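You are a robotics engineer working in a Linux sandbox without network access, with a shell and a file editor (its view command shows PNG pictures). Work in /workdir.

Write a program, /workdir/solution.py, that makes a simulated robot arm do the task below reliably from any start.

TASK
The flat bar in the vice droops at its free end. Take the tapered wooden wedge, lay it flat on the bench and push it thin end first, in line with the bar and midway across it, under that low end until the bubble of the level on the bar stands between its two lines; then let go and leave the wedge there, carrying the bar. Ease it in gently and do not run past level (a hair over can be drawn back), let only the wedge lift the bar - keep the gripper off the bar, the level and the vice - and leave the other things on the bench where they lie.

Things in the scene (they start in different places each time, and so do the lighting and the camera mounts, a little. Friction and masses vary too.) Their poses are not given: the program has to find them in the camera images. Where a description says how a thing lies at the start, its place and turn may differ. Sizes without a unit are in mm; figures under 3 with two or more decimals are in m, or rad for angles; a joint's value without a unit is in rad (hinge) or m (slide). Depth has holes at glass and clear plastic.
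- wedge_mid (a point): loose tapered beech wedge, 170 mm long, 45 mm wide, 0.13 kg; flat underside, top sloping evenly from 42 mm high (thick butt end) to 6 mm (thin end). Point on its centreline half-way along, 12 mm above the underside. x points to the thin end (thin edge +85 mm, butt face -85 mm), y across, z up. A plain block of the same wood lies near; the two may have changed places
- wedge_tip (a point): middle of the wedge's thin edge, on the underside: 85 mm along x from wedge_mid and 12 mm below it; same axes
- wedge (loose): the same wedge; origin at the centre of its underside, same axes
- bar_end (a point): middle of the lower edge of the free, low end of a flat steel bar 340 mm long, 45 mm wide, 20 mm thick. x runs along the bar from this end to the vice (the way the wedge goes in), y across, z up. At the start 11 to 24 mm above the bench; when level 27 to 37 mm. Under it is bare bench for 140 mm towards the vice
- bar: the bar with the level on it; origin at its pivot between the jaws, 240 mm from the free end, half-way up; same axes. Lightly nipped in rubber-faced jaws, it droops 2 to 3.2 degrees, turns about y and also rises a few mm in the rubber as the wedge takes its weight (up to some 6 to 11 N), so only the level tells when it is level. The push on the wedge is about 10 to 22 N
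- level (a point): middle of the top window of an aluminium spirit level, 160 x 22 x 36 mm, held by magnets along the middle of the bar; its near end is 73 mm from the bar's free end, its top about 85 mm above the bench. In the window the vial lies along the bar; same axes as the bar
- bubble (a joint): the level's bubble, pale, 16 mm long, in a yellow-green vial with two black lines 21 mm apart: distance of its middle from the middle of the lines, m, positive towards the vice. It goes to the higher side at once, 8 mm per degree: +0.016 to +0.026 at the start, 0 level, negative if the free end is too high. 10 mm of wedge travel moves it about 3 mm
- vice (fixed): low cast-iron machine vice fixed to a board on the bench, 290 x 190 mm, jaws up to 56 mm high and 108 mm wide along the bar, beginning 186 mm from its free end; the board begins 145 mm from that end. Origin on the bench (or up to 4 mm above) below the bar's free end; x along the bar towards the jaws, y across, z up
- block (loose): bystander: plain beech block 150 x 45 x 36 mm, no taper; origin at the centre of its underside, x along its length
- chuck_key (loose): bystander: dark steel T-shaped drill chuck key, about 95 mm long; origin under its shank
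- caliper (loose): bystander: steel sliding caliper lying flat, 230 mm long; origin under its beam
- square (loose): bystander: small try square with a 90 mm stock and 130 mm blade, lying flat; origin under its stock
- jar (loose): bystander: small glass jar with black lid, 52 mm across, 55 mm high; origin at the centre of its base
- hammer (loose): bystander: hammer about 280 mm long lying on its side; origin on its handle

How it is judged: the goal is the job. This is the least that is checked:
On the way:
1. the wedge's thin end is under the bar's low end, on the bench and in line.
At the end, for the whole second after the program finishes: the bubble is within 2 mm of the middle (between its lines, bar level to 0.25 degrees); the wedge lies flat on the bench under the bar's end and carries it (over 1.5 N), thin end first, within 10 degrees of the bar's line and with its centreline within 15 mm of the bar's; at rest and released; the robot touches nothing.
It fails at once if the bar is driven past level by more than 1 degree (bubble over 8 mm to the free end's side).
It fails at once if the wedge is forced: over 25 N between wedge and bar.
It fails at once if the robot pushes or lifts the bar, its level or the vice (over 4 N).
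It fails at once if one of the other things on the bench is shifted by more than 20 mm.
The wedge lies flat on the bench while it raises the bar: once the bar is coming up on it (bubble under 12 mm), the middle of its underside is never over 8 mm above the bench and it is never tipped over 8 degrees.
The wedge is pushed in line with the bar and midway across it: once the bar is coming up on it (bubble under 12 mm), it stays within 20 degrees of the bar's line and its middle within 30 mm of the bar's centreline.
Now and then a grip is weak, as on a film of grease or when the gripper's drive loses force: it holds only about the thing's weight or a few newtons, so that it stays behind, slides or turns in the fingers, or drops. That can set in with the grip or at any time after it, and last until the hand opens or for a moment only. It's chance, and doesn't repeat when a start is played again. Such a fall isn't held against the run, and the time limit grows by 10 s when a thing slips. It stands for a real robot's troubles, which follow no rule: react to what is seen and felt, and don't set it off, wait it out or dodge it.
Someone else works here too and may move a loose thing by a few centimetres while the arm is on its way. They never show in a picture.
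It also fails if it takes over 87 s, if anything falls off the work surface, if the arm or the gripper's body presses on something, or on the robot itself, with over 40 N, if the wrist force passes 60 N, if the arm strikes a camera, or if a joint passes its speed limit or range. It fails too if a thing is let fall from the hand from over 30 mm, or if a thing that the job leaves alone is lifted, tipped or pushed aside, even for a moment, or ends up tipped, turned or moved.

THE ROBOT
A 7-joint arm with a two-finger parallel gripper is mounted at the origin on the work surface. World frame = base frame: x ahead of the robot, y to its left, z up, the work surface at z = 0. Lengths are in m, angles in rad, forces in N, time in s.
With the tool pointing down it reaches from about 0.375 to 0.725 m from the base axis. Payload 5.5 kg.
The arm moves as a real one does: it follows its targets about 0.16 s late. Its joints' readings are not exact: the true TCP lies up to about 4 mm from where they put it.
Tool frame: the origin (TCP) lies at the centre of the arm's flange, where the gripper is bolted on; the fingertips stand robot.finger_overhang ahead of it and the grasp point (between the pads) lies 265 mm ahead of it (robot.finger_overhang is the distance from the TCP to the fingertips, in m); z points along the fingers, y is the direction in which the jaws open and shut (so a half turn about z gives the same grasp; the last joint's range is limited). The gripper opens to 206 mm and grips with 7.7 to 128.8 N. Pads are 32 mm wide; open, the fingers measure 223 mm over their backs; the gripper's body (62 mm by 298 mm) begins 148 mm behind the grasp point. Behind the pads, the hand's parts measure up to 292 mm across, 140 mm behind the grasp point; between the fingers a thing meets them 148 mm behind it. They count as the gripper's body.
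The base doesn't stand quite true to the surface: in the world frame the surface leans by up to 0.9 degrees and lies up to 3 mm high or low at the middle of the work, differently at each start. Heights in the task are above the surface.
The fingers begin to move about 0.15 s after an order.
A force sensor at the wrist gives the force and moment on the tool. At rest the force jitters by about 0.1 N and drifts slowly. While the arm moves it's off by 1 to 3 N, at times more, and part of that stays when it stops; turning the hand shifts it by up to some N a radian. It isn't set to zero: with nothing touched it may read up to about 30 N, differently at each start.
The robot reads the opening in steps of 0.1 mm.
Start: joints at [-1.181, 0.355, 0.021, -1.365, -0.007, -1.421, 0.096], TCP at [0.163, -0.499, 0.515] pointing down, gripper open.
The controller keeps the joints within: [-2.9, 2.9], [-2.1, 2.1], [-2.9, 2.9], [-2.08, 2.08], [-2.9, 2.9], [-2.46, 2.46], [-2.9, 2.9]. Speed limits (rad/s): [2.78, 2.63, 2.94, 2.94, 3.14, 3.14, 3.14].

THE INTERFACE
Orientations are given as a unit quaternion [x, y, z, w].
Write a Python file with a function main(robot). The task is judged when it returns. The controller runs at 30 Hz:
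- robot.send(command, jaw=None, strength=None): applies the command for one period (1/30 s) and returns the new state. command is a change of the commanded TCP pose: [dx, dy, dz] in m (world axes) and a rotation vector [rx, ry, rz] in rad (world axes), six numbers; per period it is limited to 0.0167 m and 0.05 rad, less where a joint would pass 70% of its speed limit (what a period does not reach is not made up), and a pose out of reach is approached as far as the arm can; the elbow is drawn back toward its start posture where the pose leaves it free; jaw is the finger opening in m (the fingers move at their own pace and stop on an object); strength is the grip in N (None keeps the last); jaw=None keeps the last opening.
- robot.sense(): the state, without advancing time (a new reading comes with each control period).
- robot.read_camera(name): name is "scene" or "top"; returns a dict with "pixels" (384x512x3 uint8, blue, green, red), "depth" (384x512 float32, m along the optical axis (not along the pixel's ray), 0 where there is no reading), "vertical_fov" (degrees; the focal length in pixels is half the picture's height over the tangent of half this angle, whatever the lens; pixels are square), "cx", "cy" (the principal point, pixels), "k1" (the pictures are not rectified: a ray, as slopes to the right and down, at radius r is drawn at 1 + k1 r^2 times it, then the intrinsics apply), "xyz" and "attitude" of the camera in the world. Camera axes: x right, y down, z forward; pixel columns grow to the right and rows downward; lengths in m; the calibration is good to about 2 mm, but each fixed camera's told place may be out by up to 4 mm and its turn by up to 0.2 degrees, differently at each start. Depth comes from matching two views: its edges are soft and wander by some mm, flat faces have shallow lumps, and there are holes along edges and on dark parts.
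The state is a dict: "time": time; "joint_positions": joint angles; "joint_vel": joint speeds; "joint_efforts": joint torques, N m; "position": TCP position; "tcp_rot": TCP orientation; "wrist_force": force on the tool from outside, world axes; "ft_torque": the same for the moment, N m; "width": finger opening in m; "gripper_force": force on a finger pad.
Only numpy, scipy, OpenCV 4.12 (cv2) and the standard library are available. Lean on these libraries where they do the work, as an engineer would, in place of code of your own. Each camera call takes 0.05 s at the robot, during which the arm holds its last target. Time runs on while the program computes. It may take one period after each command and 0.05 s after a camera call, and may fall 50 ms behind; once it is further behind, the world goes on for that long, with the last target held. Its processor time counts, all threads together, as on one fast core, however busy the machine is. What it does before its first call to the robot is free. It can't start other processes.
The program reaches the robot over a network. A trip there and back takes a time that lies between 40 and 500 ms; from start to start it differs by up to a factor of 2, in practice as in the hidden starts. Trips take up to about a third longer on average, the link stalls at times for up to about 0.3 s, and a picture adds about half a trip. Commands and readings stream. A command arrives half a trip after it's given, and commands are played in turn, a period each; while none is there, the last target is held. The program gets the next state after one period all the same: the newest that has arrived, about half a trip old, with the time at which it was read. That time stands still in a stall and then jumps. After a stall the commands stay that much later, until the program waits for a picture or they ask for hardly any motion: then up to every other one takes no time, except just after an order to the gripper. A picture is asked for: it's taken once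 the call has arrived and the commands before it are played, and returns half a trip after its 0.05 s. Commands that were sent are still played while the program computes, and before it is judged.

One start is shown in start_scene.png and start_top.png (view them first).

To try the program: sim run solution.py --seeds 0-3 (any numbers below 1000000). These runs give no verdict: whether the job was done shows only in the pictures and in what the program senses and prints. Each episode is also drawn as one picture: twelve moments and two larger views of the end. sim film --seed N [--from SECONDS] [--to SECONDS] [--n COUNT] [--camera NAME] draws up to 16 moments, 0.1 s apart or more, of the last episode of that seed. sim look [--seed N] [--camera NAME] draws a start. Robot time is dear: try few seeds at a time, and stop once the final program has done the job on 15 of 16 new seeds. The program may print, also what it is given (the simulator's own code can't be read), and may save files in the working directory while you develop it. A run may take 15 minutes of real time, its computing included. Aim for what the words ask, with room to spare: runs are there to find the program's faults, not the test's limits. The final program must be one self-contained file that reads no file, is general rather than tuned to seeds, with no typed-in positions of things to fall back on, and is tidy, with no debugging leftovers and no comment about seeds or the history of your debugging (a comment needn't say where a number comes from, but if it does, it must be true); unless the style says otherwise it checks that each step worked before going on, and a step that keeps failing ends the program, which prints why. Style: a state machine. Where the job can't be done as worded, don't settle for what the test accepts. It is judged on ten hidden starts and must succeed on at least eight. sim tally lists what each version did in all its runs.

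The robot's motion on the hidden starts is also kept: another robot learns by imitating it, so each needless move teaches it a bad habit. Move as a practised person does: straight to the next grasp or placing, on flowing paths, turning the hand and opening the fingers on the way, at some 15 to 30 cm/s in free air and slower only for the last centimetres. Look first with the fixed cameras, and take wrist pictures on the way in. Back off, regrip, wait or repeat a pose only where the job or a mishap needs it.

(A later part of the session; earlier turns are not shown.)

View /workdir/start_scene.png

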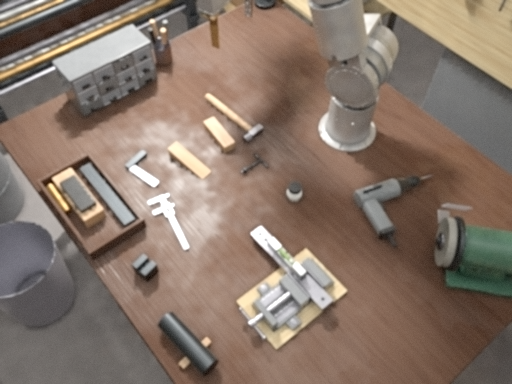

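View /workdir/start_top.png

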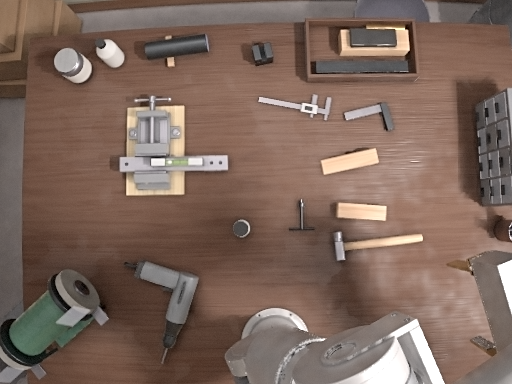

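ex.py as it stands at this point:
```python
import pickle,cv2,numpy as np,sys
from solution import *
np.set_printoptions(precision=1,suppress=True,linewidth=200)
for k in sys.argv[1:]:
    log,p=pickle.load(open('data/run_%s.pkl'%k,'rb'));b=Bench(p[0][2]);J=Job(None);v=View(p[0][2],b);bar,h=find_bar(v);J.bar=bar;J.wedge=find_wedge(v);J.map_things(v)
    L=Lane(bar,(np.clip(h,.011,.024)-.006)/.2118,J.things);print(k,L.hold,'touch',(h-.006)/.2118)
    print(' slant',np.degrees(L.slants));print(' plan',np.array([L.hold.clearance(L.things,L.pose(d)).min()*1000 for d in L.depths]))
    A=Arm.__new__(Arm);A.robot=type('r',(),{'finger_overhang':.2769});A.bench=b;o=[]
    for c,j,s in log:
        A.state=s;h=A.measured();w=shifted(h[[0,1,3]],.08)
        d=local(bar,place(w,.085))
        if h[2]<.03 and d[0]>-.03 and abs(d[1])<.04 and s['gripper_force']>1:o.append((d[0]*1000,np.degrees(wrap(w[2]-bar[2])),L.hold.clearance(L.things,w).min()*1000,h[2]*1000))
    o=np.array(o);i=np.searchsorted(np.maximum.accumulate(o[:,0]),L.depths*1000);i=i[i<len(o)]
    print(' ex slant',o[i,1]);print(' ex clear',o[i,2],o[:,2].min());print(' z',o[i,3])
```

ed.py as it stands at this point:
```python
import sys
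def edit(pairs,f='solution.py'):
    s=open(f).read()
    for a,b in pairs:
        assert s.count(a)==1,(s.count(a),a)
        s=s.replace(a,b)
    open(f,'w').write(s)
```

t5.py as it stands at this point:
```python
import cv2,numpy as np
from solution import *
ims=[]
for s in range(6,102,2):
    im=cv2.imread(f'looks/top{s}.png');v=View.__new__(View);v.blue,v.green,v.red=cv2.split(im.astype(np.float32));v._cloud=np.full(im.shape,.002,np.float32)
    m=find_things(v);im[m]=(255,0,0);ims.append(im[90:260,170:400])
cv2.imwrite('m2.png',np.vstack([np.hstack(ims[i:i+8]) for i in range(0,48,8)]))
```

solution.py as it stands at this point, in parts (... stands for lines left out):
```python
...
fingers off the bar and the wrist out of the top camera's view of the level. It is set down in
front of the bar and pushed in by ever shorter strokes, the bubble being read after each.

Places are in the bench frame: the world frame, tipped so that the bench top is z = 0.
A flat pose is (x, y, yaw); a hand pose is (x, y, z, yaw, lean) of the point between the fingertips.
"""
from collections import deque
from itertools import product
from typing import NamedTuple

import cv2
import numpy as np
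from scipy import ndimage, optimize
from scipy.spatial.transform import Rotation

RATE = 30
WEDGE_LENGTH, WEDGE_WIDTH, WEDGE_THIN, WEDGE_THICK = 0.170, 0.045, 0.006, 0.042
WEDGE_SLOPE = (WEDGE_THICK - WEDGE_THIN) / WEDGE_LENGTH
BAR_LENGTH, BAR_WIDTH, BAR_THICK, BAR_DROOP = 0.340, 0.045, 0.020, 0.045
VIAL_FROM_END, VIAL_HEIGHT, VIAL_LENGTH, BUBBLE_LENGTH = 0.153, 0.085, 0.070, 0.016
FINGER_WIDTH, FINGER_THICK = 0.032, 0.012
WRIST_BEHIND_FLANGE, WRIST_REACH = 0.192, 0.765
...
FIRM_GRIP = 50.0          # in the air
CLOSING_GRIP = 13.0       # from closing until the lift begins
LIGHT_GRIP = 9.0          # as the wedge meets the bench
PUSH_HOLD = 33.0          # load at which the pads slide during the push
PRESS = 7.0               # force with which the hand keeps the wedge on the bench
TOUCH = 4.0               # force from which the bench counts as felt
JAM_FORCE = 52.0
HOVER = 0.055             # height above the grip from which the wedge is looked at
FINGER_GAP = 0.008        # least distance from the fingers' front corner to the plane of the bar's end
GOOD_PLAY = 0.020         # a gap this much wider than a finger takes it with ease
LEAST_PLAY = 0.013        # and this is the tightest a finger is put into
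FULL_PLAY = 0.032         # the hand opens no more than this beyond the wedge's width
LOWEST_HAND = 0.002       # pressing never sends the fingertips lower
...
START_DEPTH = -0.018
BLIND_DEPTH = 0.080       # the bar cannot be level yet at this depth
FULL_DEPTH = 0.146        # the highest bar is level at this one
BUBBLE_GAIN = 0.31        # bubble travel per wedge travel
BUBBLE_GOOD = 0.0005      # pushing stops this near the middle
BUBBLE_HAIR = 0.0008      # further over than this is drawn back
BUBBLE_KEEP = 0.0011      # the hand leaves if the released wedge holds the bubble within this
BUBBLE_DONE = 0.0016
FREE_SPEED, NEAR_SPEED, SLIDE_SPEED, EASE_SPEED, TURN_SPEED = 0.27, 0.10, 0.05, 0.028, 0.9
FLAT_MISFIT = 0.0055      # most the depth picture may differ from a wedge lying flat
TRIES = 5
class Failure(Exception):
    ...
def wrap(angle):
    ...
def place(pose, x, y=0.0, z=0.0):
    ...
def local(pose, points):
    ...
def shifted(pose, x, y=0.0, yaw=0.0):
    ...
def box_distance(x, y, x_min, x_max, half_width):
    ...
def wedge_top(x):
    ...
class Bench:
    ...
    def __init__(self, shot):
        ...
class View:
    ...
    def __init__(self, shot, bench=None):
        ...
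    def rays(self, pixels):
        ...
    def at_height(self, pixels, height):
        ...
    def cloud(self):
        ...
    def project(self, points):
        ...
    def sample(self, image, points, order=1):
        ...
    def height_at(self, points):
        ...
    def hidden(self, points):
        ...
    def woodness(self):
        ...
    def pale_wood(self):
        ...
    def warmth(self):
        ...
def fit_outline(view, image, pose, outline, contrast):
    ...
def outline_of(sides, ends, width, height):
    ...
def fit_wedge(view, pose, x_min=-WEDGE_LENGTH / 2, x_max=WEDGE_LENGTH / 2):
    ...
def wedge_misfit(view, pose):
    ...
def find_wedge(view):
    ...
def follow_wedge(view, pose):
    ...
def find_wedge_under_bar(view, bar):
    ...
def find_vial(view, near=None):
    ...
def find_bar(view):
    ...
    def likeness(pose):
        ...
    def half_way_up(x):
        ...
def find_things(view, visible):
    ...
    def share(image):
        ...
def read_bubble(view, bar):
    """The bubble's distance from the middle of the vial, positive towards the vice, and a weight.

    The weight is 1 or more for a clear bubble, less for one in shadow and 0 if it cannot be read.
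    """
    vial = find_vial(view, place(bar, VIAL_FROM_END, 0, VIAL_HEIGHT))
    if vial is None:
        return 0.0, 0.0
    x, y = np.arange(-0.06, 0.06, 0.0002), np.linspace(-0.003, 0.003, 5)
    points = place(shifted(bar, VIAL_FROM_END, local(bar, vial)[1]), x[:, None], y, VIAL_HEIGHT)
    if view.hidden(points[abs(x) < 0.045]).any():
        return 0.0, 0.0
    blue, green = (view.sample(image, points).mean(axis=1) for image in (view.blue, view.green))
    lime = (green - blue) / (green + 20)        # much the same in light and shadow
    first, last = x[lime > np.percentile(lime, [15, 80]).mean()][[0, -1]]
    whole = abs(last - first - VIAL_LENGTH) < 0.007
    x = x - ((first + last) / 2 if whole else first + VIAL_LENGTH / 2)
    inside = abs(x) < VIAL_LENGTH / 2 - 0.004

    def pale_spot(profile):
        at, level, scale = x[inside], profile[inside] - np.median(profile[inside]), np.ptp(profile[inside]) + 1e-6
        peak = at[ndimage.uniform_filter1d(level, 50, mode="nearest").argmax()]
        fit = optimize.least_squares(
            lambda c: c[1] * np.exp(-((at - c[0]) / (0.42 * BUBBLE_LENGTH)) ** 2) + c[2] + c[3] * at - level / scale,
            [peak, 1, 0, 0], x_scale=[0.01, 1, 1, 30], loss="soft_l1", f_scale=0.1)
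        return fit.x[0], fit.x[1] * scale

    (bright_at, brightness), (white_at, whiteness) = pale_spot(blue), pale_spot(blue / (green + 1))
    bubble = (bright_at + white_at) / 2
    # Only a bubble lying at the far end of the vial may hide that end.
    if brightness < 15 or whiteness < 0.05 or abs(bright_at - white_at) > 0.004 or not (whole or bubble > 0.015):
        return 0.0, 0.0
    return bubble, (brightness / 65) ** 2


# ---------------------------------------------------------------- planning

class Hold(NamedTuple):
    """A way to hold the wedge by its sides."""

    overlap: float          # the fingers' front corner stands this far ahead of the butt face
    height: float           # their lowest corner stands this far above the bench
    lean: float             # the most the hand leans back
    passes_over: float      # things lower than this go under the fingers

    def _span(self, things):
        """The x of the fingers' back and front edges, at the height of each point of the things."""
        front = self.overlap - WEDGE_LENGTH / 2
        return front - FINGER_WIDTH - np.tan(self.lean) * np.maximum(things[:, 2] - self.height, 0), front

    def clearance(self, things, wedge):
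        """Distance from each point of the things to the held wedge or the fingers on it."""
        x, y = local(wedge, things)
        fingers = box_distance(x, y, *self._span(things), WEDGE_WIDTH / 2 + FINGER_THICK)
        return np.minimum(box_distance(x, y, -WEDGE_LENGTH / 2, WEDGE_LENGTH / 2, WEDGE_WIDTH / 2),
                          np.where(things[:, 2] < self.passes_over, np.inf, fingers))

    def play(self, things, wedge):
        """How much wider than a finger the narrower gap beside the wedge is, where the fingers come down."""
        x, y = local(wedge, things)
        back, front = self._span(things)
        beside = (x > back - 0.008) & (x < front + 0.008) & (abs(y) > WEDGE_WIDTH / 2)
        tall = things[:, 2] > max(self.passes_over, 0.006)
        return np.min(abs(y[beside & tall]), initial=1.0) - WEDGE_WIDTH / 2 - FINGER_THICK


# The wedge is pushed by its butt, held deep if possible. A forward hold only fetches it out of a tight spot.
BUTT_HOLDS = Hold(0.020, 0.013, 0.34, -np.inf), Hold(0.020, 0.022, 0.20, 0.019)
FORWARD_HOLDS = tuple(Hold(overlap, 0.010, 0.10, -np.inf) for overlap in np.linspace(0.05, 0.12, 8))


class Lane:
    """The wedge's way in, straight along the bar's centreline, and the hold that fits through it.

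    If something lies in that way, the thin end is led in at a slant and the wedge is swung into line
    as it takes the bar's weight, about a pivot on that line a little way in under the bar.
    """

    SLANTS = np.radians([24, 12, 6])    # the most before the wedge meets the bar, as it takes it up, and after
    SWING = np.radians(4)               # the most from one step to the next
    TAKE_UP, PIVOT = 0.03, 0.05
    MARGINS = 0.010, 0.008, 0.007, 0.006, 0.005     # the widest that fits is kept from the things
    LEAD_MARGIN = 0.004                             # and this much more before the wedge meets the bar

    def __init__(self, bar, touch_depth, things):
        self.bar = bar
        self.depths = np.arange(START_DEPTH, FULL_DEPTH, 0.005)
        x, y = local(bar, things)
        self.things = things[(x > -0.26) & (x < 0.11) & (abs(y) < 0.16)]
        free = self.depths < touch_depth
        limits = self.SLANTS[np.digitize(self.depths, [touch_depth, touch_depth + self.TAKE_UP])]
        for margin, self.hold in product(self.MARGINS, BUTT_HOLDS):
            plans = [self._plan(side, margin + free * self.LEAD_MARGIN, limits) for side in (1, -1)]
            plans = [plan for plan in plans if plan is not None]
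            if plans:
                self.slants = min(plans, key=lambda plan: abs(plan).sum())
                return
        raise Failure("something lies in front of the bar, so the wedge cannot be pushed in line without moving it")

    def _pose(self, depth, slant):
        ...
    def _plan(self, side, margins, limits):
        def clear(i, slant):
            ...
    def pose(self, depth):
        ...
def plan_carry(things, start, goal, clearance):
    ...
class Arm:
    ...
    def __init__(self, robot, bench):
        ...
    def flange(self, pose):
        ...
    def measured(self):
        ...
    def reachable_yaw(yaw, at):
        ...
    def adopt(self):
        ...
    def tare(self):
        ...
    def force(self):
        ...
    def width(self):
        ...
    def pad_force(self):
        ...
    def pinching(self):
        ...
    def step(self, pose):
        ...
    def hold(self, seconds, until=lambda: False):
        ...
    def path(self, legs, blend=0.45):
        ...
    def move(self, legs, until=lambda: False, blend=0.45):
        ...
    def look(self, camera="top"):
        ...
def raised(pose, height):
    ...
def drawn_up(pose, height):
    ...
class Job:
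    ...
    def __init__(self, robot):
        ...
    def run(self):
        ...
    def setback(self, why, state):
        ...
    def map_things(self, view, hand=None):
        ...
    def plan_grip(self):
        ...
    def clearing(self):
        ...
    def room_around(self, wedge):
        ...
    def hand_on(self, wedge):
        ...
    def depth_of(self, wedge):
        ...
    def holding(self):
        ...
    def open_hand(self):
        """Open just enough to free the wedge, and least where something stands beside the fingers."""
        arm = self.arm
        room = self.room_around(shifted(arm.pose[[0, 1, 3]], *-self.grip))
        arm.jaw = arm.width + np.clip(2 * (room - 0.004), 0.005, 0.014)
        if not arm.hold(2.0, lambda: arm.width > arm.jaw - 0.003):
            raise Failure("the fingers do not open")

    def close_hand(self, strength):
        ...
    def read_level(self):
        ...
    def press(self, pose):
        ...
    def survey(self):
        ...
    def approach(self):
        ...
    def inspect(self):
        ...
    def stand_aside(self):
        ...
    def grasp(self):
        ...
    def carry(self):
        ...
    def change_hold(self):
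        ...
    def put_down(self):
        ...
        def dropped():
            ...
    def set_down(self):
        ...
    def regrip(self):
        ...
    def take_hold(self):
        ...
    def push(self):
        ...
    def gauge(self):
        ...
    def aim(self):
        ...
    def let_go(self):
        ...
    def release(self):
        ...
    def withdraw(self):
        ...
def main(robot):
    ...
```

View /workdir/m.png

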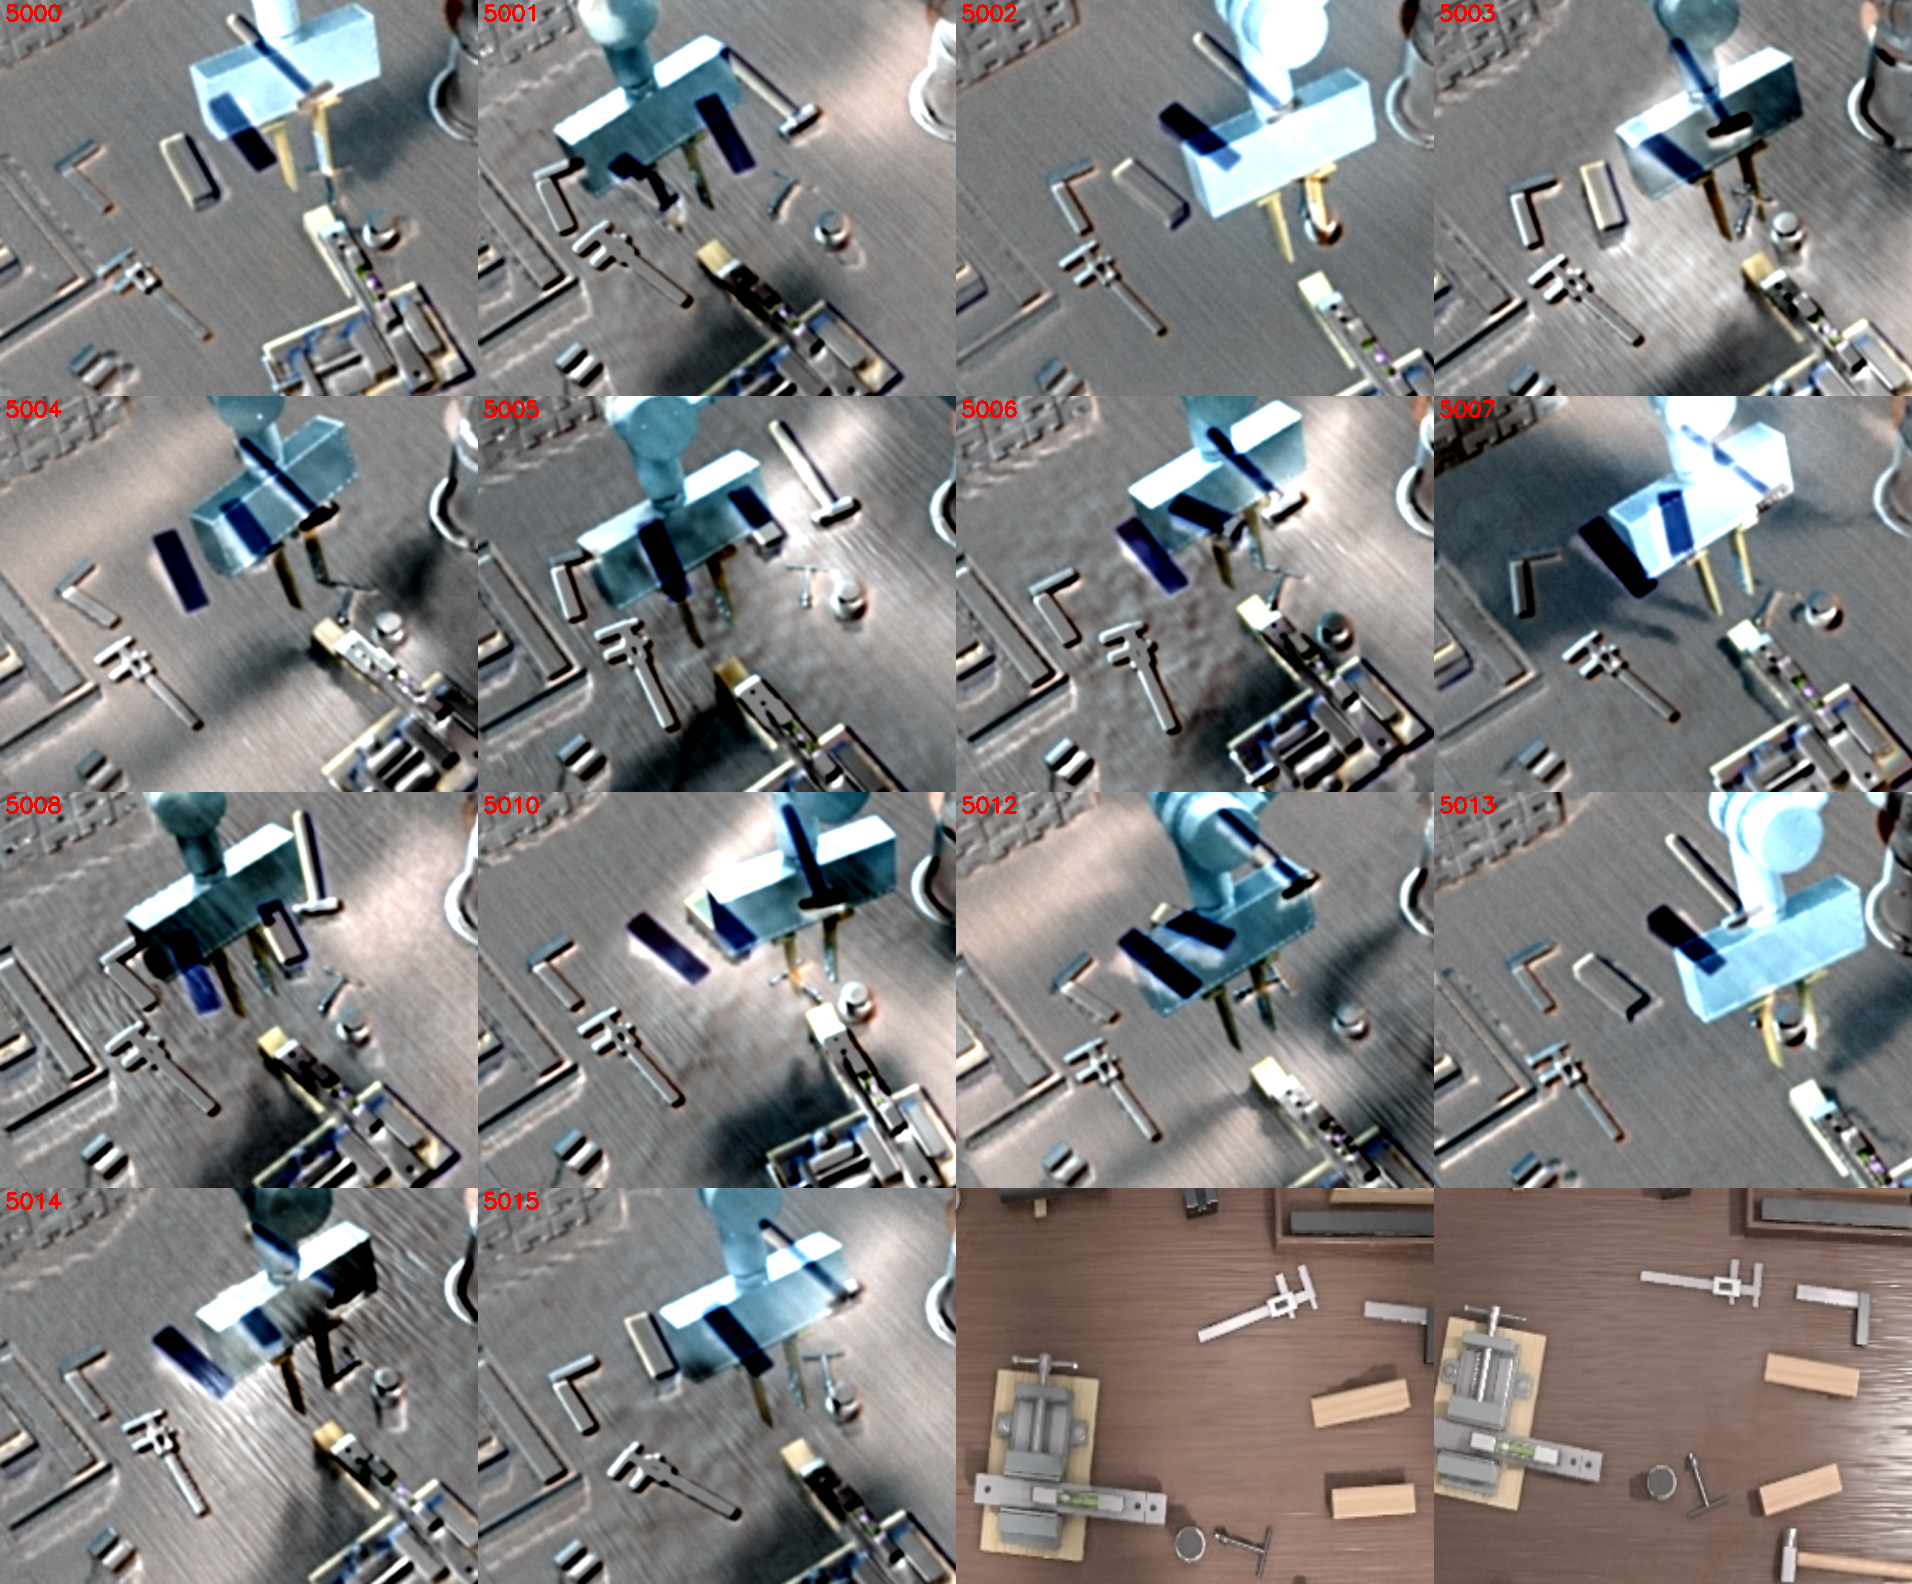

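```bash
cd /workdir && python - <<'E'
import cv2,numpy as np
r=[]
for s in [5000,5001,5002,5003,5004,5005,5006,5007,5008,5010,5012,5013,5014,5015]:
    f=cv2.imread(f'pics/film_164_{s}.png');a=f[0:225,0:300];e=f[450:675,900:1200]
    d=(128+3*(e.astype(int)-a)).clip(0,255).astype(np.uint8)[45:165,60:200]
    d=cv2.resize(d,None,fx=3.4,fy=3.4,interpolation=cv2.INTER_CUBIC);cv2.putText(d,str(s),(5,20),0,.7,(0,0,255),2);r.append(d)
r+=[r[0]*0]*2
cv2.imwrite('m.png',np.vstack([np.hstack(r[i:i+4]) for i in range(0,16,4)]))
r=[]
for s in [5000,5001,5002,5003,5004,5005,5006,5007,5008,5010,5012,5013,5014,5015]:
    d=cv2.resize(cv2.imread(f'looks/top{s}.png')[90:290,150:390],None,fx=2,fy=2,interpolation=cv2.INTER_CUBIC);cv2.putText(d,str(s),(5,20),0,.7,(0,0,255),2);r.append(d)
r+=[r[0]*0]*2
cv2.imwrite('m2.png',np.vstack([np.hstack(r[i:i+4]) for i in range(0,16,4)]))
E
```

View /workdir/m.png

View /workdir/m2.png

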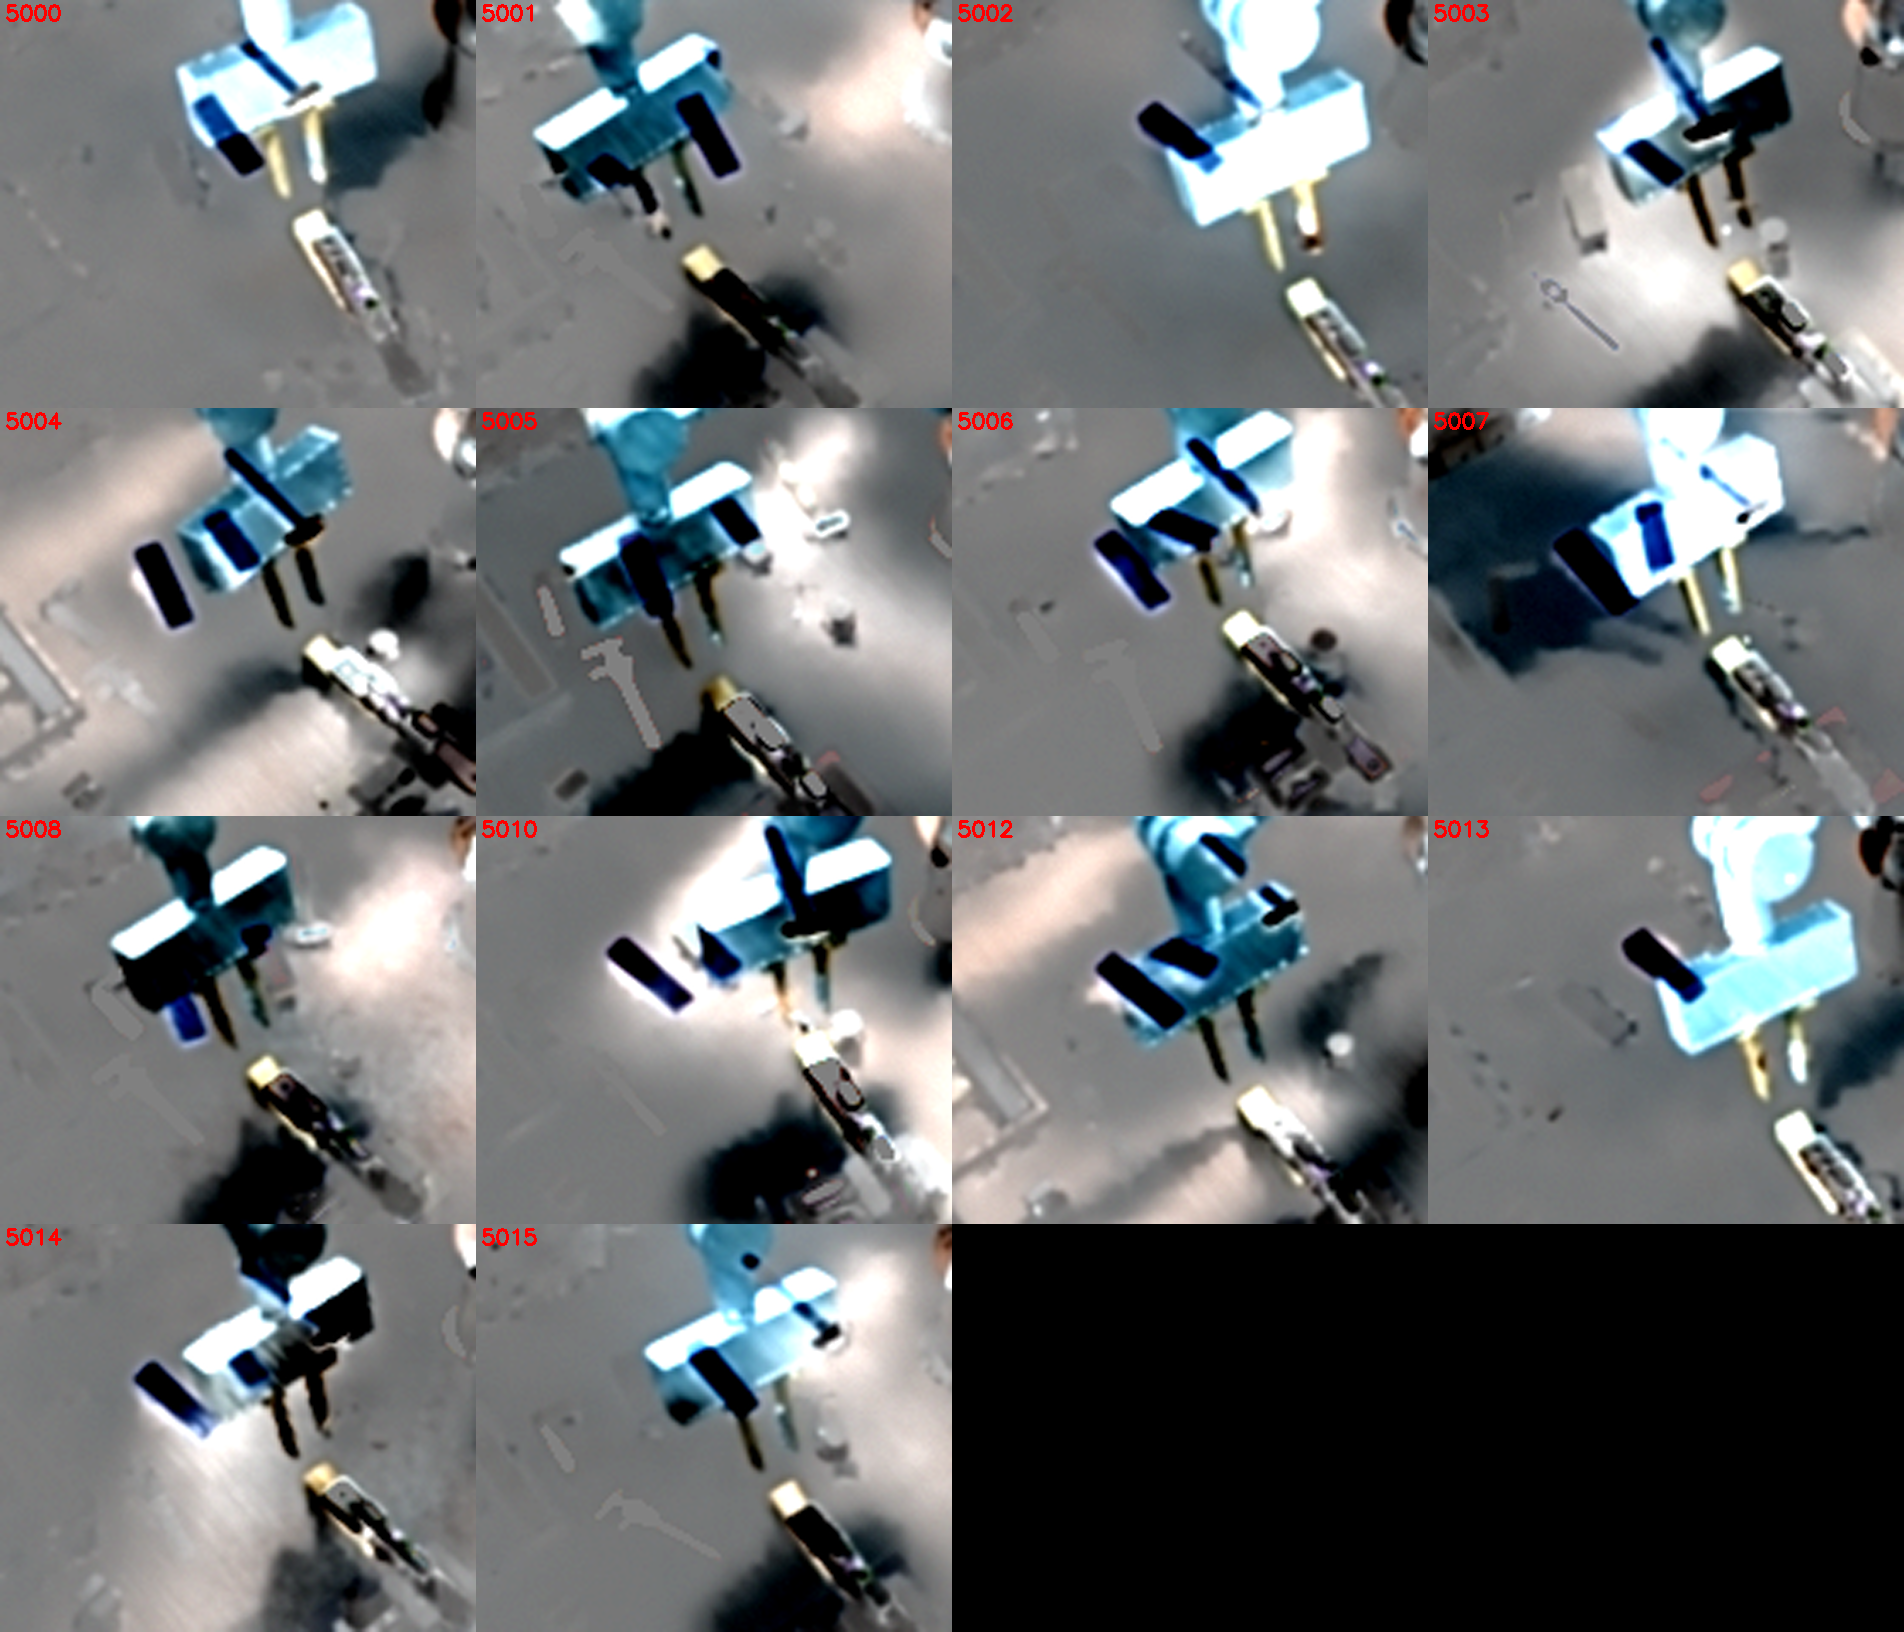

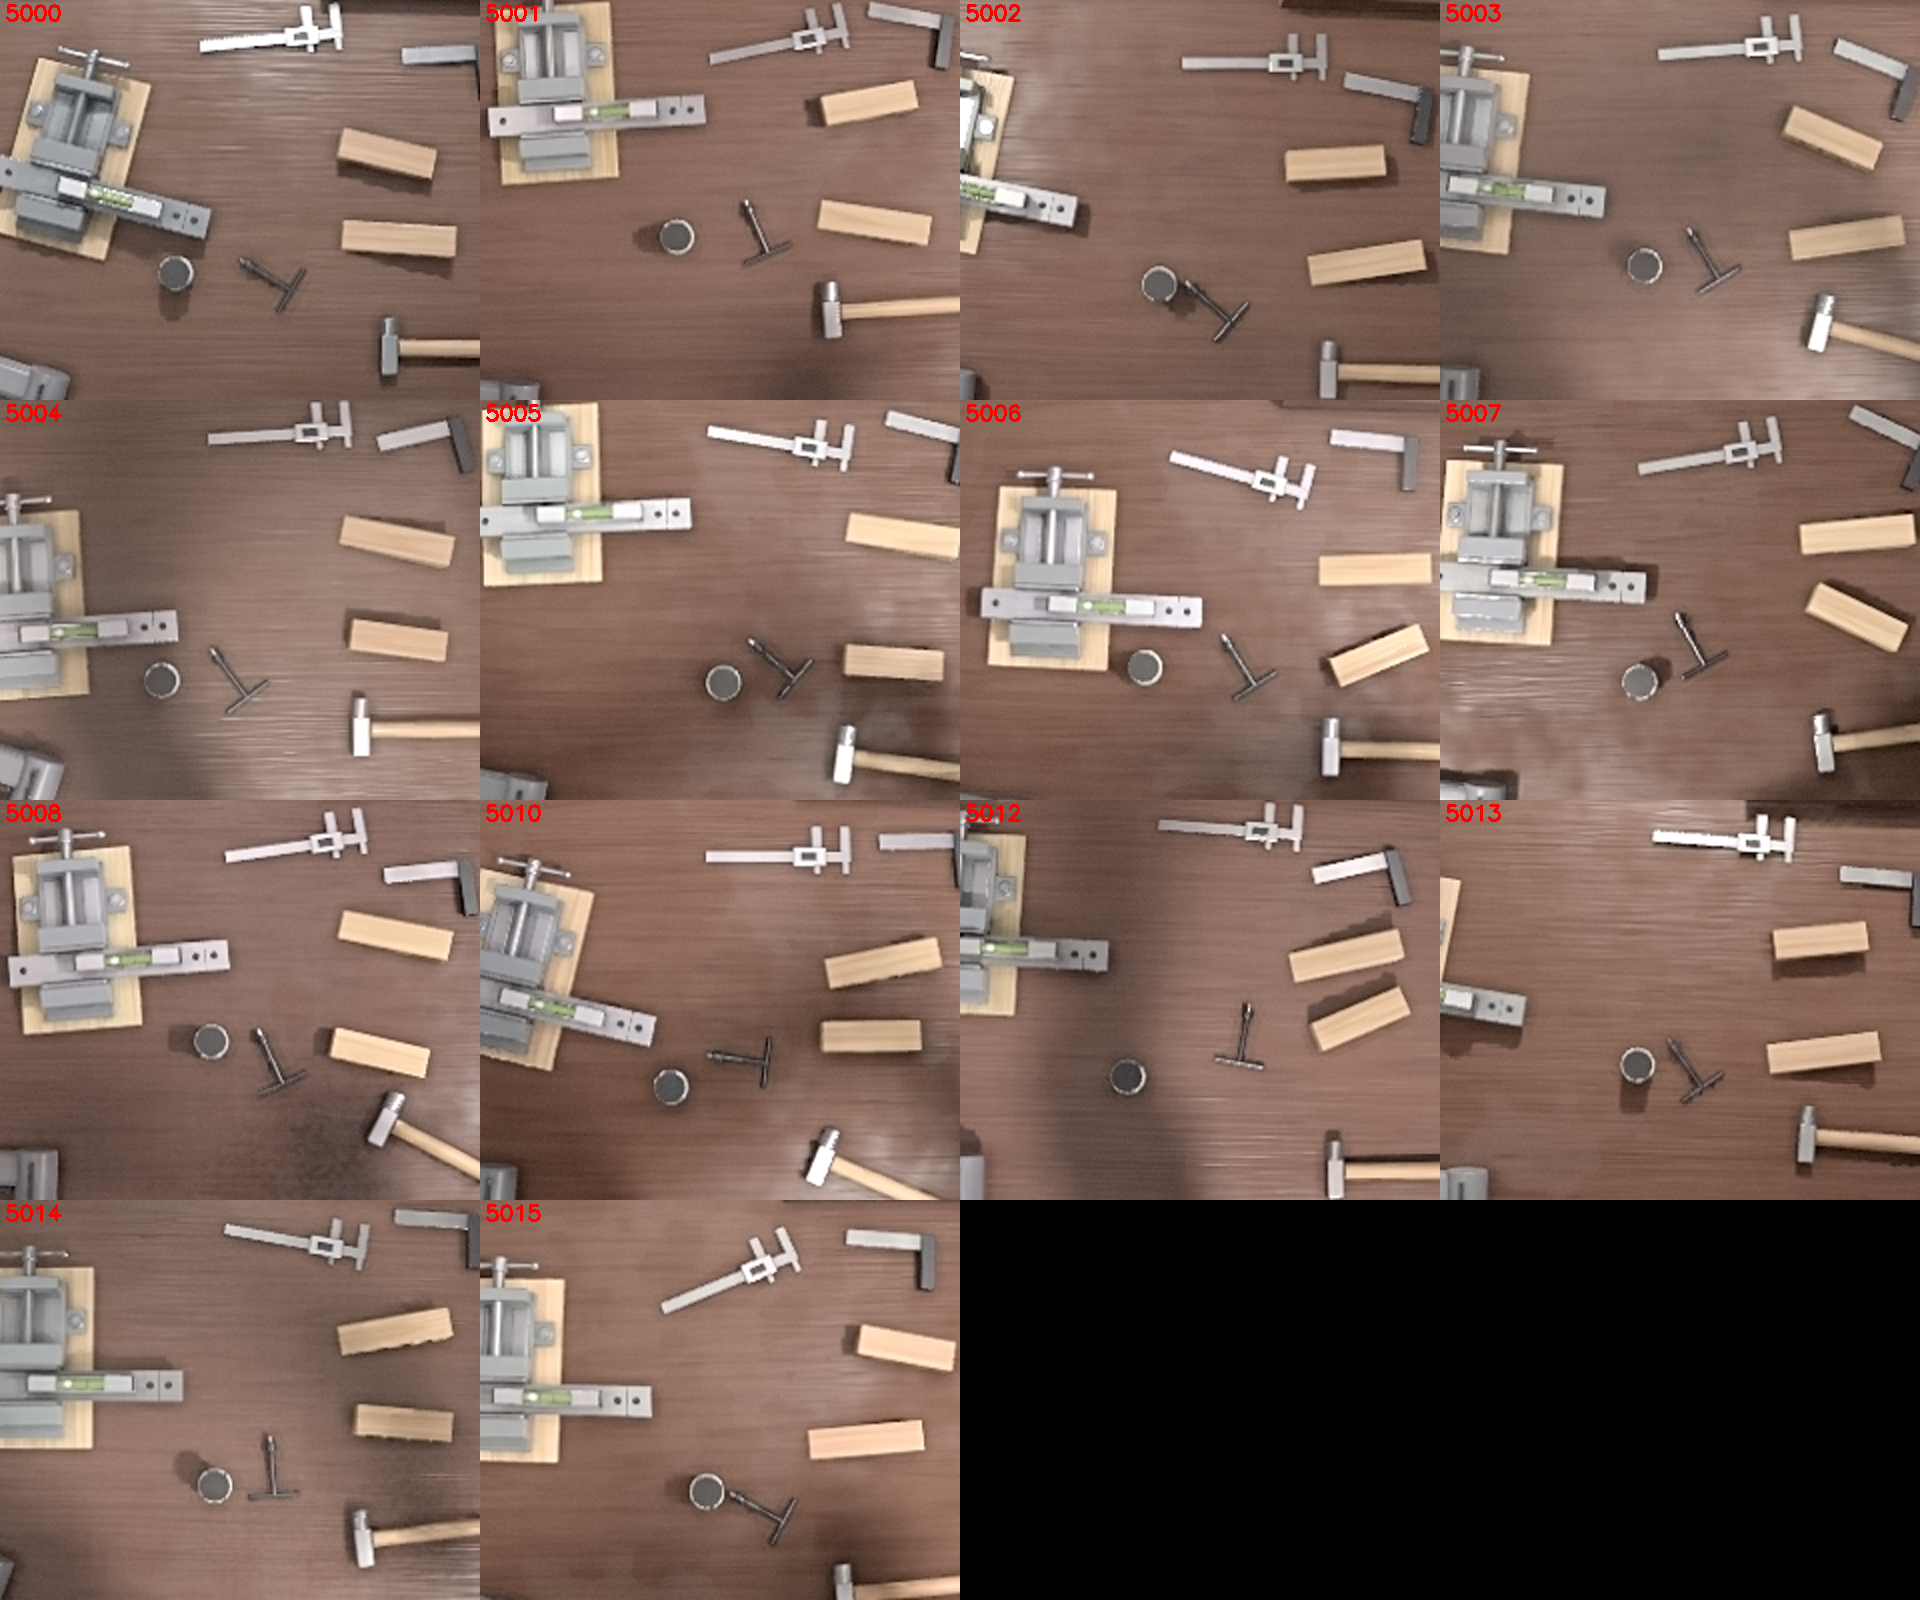

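```bash
cd /workdir && for s in 5010 5007; do (cat solution.py wrap.txt; echo "TAG=$s") > dev.py; sim run dev.py --seeds $s | grep -E 'key|seed|weak'; done; sim tally | tail -3
```

```text
seed 5010: ran (21.63 s, 0.23 s of it while the program computed)
    key 44965
seed 5010 drawn, picture: /workdir/pics/film_165_5010.png
seed 5007: ran (25.2 s, 0.22 s of it while the program computed)
             the grip is too weak to press the wedge down
    key 20512
seed 5007 drawn, picture: /workdir/pics/film_166_5007.png
version 26, solution.py as it stands: 16 runs, on seeds 5000-5015; peak wrist force 35 N, highest fall 0 mm, largest shift of a thing to be left alone 6 mm
version 27, dev.py: 1 runs, on seeds 5010; peak wrist force 30 N, highest fall 0 mm, largest shift of a thing to be left alone 4 mm
version 28, dev.py: 1 runs, on seeds 5007; peak wrist force 35 N, highest fall 0 mm, largest shift of a thing to be left alone 1 mm
```

```bash
cd /workdir && python ex.py 44965 20512; cat > cl2.py <<'E'
import pickle,cv2,numpy as np,sys
from solution import *
ims=[]
for k in sys.argv[1:]:
    log,p=pickle.load(open('data/run_%s.pkl'%k,'rb'));b=Bench(p[0][2]);J=Job(None);v=View(p[0][2],b);bar,h=find_bar(v);J.bar=bar;J.wedge=find_wedge(v);J.map_things(v);T0=J.things
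    v1=View(p[1][2],b);J.wedge=follow_wedge(v1,J.wedge);J.map_things(v1,place(J.wedge,-.08));L=Lane(bar,(np.clip(h,.011,.024)-.006)/.2118,J.things);print(k,L.hold,np.degrees(L.slants).round())
    s=.0004;X,Y=np.meshgrid(np.arange(-560,60)*s,np.arange(-250,250)*s);P=place(bar,X,Y,.006);r=[]
    px=lambda q:np.c_[local(bar,q)[0]/s+560,local(bar,q)[1]/s+250].astype(np.int32)
    for vv,T in((v,T0),(v1,J.things),(View(p[2][2],b),None)):
        im=np.dstack([vv.sample(c,P,order=3) for c in(vv.blue,vv.green,vv.red)]).clip(0,255).astype(np.uint8)
        if T is not None:
            for q,z in zip(px(T),T[:,2]): cv2.circle(im,tuple(map(int,q)),1,(255,0,0) if z<.019 else (0,0,255))
        for d in(-.018,.04,.07,.11): cv2.polylines(im,[px(place(L.pose(d),np.array([-.085,.085,.085,-.085]),np.array([-1,-1,1,1])*.0225))],True,(0,255,255))
        r.append(im)
    ims.append(np.hstack(r))
cv2.imwrite('m.png',np.vstack(ims))
E
python cl2.py 44965 20512
```

View /workdir/m.png

```text
44965 Hold(overlap=0.02, height=0.022, lean=0.2, passes_over=0.019) touch 0.05874053210273345
 slant [17. 17. 17. 17. 16. 15. 15. 13. 10. 10. 10. 10. 10. 10. 10. 10. 10.  9.  8.  8.  8.  8.  6.  2.  0.  0.  0.  0.  0.  0.  0.  0.  0.]
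 plan [15.7 15.7 15.7 16.9 16.6 14.2 16.6 16.9 13.1 13.1 13.1 13.1 13.1 13.1 13.1 13.1 13.1 10.8  8.5  8.9  9.2  9.5  9.1 14.4 15.3 15.3 15.3 15.3 15.3 15.3 15.3 15.3 16.2]
 ex slant [16.9 17.  17.  16.9 16.5 15.6 14.9 13.3 11.7 11.1 11.1 11.1 11.1 11.1 11.1 10.9 10.   9.2  9.1  9.   8.6  7.2  4.4  1.1  0.2  0.  -0.2 -0.2]
 ex clear [17.4 16.8 16.3 16.2 17.5 16.8 15.9 17.2 17.1 14.6 14.7 14.9 14.9 14.8 14.9 14.8 12.7 10.1 11.  12.2 13.3 10.3  8.9 15.7 15.4 14.8 13.8 12.6] 8.409609913041889
 z [30.  22.6 21.3 20.8 20.8 20.8 20.9 20.9 20.9 21.  21.  21.  21.  21.  21.  21.  21.  21.8 23.4 24.  20.2 18.7 18.8 18.9 18.9 18.9 18.9 19. ]
20512 Hold(overlap=0.02, height=0.013, lean=0.34, passes_over=-inf) touch 0.05133890136187347
 slant [5. 5. 5. 5. 5. 5. 5. 5. 5. 5. 5. 5. 5. 5. 5. 5. 5. 5. 5. 5. 5. 5. 5. 5. 5. 5. 5. 5. 5. 5. 5. 5. 4.]
 plan [23.1 23.1 23.1 23.1 23.1 23.1 23.1 23.1 23.1 23.1 23.1 23.1 23.1 23.1 23.1 23.1 23.1 23.1 23.1 23.1 19.5 15.7 12.8 11.5 11.1 11.1 11.1 11.1 11.1 11.1 11.1 11.8 13.5]
 ex slant [5.2 5.1 5.1 5.1 5.1 5.1 5.1 5.1 5.1 5.1 5.1 5.1 5.1 5.1 5.1 5.1 5.1 5.1 5.1 5.1 5.  5.  5.  5.  5.  5.  5.  5.  5. ]
 ex clear [22.4 26.7 26.8 27.  27.2 27.5 27.7 27.7 27.5 27.4 27.3 27.1 26.9 26.9 26.9 26.9 26.9 26.9 27.  25.4 21.  17.5 14.9 14.2 14.2 14.5 14.7 14.7 15.1] 14.098972446911567
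 z [28.4 16.4 15.7 15.7 15.7 15.7 15.7 15.7 15.8 15.8 15.8 15.8 15.8 15.8 15.8 15.8 15.8 15.8 15.9 15.9 16.6 16.4 16.1 15.9 15.9 15.9 15.9 15.9 15.9]
44965 Hold(overlap=0.02, height=0.022, lean=0.2, passes_over=0.019) [17. 17. 17. 17. 17. 16. 15. 14. 11. 11. 11. 11. 11. 11. 11. 11. 11.  9.
  9.  9.  9.  9.  6.  2.  0.  0.  0.  0.  0.  0.  0.  0.  0.]
20512 Hold(overlap=0.02, height=0.013, lean=0.34, passes_over=-inf) [5. 5. 5. 5. 5. 5. 5. 5. 5. 5. 5. 5. 5. 5. 5. 5. 5. 5. 5. 5. 5. 5. 5. 5.
 5. 5. 5. 5. 5. 5. 5. 5. 4.]
```

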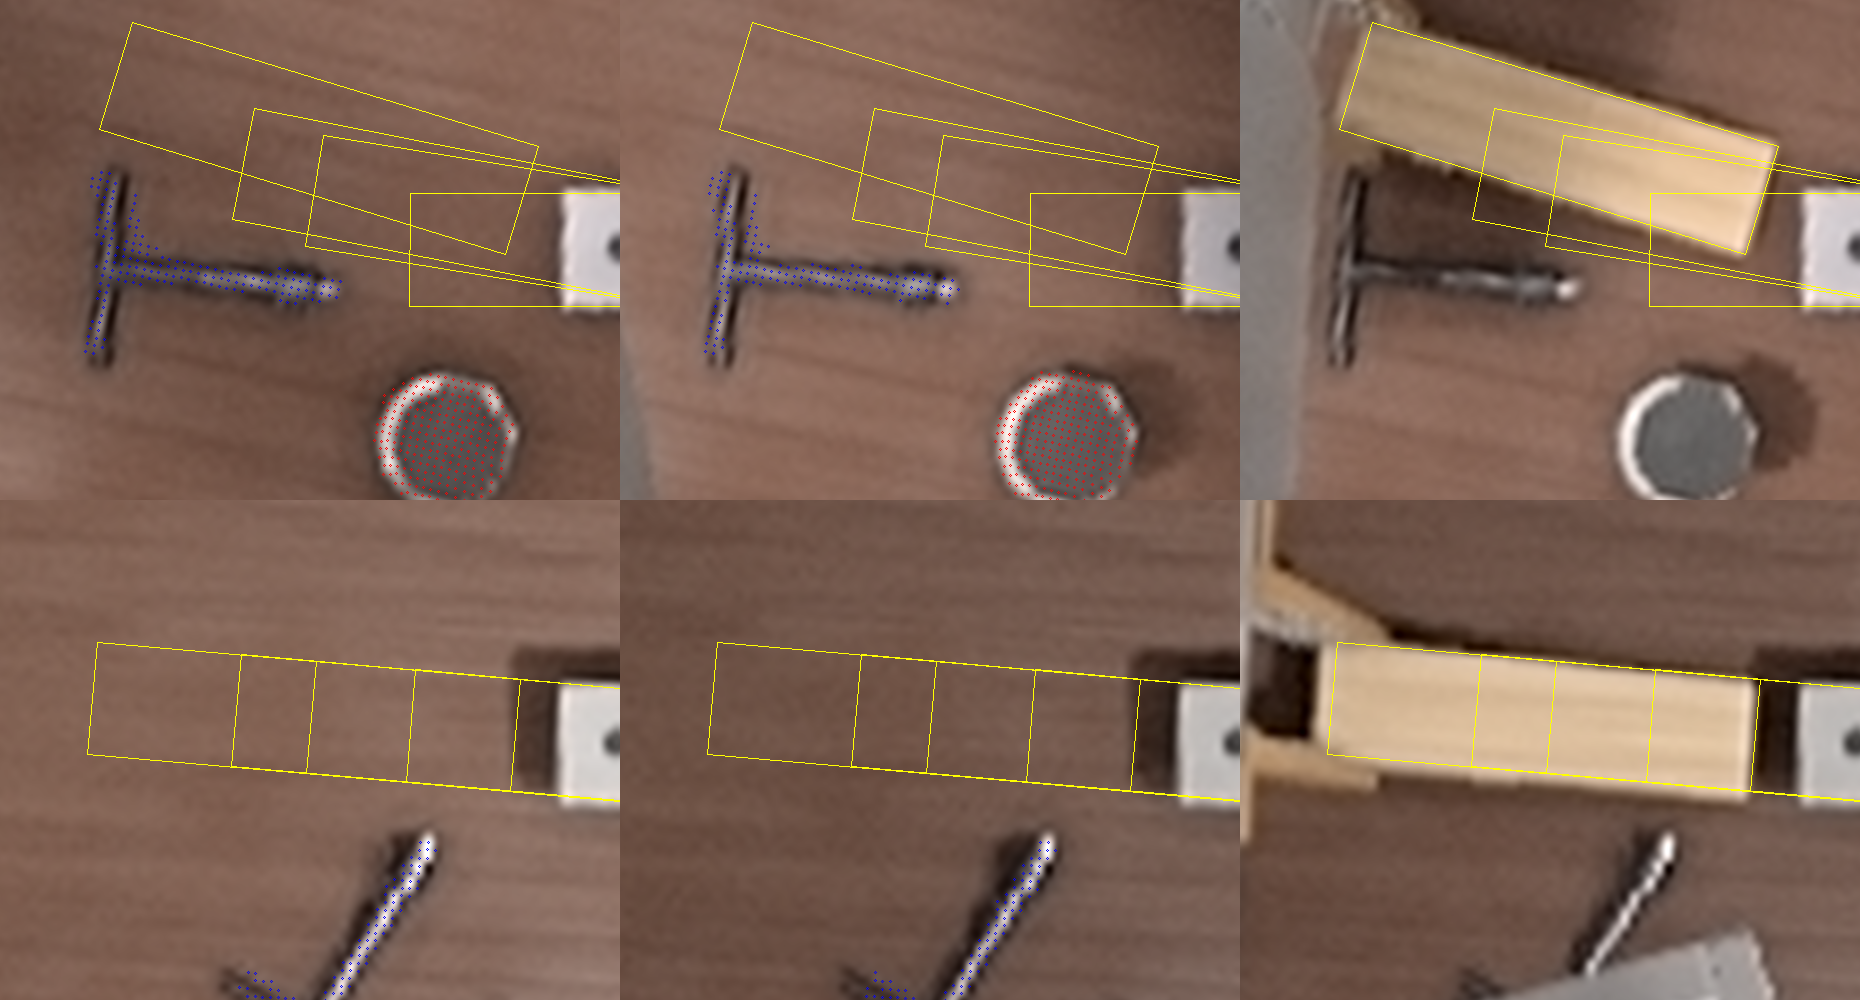

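```bash
cd /workdir && cp solution.py v26.py && python - <<'E'
from ed import edit
edit([
("Hold(0.020, 0.022, 0.20, 0.019)","Hold(0.020, 0.028, 0.16, 0.019)"),
("# their lowest corner stands this far above the bench","# their lowest corner is this high at the grasp, and slides some mm lower later"),
('''    MARGINS = 0.010, 0.008, 0.007, 0.006, 0.005     # the widest that fits is kept from the things
    LEAD_MARGIN = 0.004                             # and this much more before the wedge meets the bar
''','''    MARGINS = (0.010, 0.008), (0.007, 0.006, 0.005)     # kept from the things: ample ones, then tight ones
    LEAD_MARGIN = 0.004                                 # and this much more before the wedge meets the bar
'''),
('''        for margin, self.hold in product(self.MARGINS, BUTT_HOLDS):
''','''        choices = [(hold, margin) for margins in self.MARGINS for hold in BUTT_HOLDS for margin in margins]
        for self.hold, margin in choices:
'''),
("from itertools import product\n",""),
("2 * (room - 0.004)","2 * (room - 0.008)"),
])
E
awk 'length>120' solution.py; cat solution.py wrap.txt > dev.py; sim run dev.py --seeds 5010,5007,161,199 > r.txt;  grep -v -E ' s  (aim|survey|approach|gauge|push|grasp|carry|set_down|inspect|release|withdraw)|printed' r.txt; sim tally | tail -2; python ex.py $(grep '  key' r.txt | awk '{print $2}') | grep -E 'Hold| z'
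```

```text
seed 5010: stopped at 7.63 s: the force at the wrist passed 60 N (7.63 s, 0.26 s of it while the program computed)
  peaks (forces smoothed over 0.04 s; joint_speed as a share of its limit): {'wrist_N': 60.02, 'joint_speed': 0.22}; upsets: ['wedge was moved 34 mm at 2.2 s']
             the wedge slipped out of the fingers
      7.4 s  stand_aside
    key 44965
seed 5007: ran (21.8 s, 0.24 s of it while the program computed)
  peaks (forces smoothed over 0.04 s; joint_speed as a share of its limit): {'wrist_N': 31.44, 'joint_speed': 0.26}
             bubble +13.4 mm
             bubble +0.8 mm
             bubble +0.0 mm
             bubble +0.0 mm
             bubble +0.1 mm
    done: the wedge carries the bar level
    key 20512
seed 161: ran (20.42 s, 0.26 s of it while the program computed)
  peaks (forces smoothed over 0.04 s; joint_speed as a share of its limit): {'wrist_N': 32.25, 'joint_speed': 0.25}; upsets: ['wedge was moved 34 mm at 2.2 s']
             bubble +10.3 mm
             bubble +1.5 mm
             bubble +0.2 mm
             bubble +0.2 mm
             bubble +0.2 mm
    done: the wedge carries the bar level
    key 61561
seed 199: ran (18.89 s, 0.27 s of it while the program computed)
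  peaks (forces smoothed over 0.04 s; joint_speed as a share of its limit): {'wrist_N': 32.7, 'joint_speed': 0.21}
             bubble +8.6 mm
             bubble +1.2 mm
             bubble -0.4 mm
             bubble -0.3 mm
             bubble -0.2 mm
    done: the wedge carries the bar level
    key 55493
seed 161 drawn, picture: /workdir/pics/film_170_161.png
seed 199 drawn, picture: /workdir/pics/film_170_199.png
seed 5007 drawn, picture: /workdir/pics/film_170_5007.png
seed 5010 drawn, picture: /workdir/pics/film_170_5010.png
4 run
version 29, dev.py: 4 runs, on seeds 161,199,5007,5010; peak wrist force 60 N, highest fall 1 mm, largest shift of a thing to be left alone 0 mm
The program as it stands hasn't run.
44965 Hold(overlap=0.02, height=0.028, lean=0.16, passes_over=0.019) touch 0.05874053210273345
Traceback (most recent call last):
  File "/workdir/ex.py", line 13, in <module>
    o=np.array(o);i=np.searchsorted(np.maximum.accumulate(o[:,0]),L.depths*1000);i=i[i<len(o)]
                                                          ~^^^^^
IndexError: too many indices for array: array is 1-dimensional, but 2 were indexed
```

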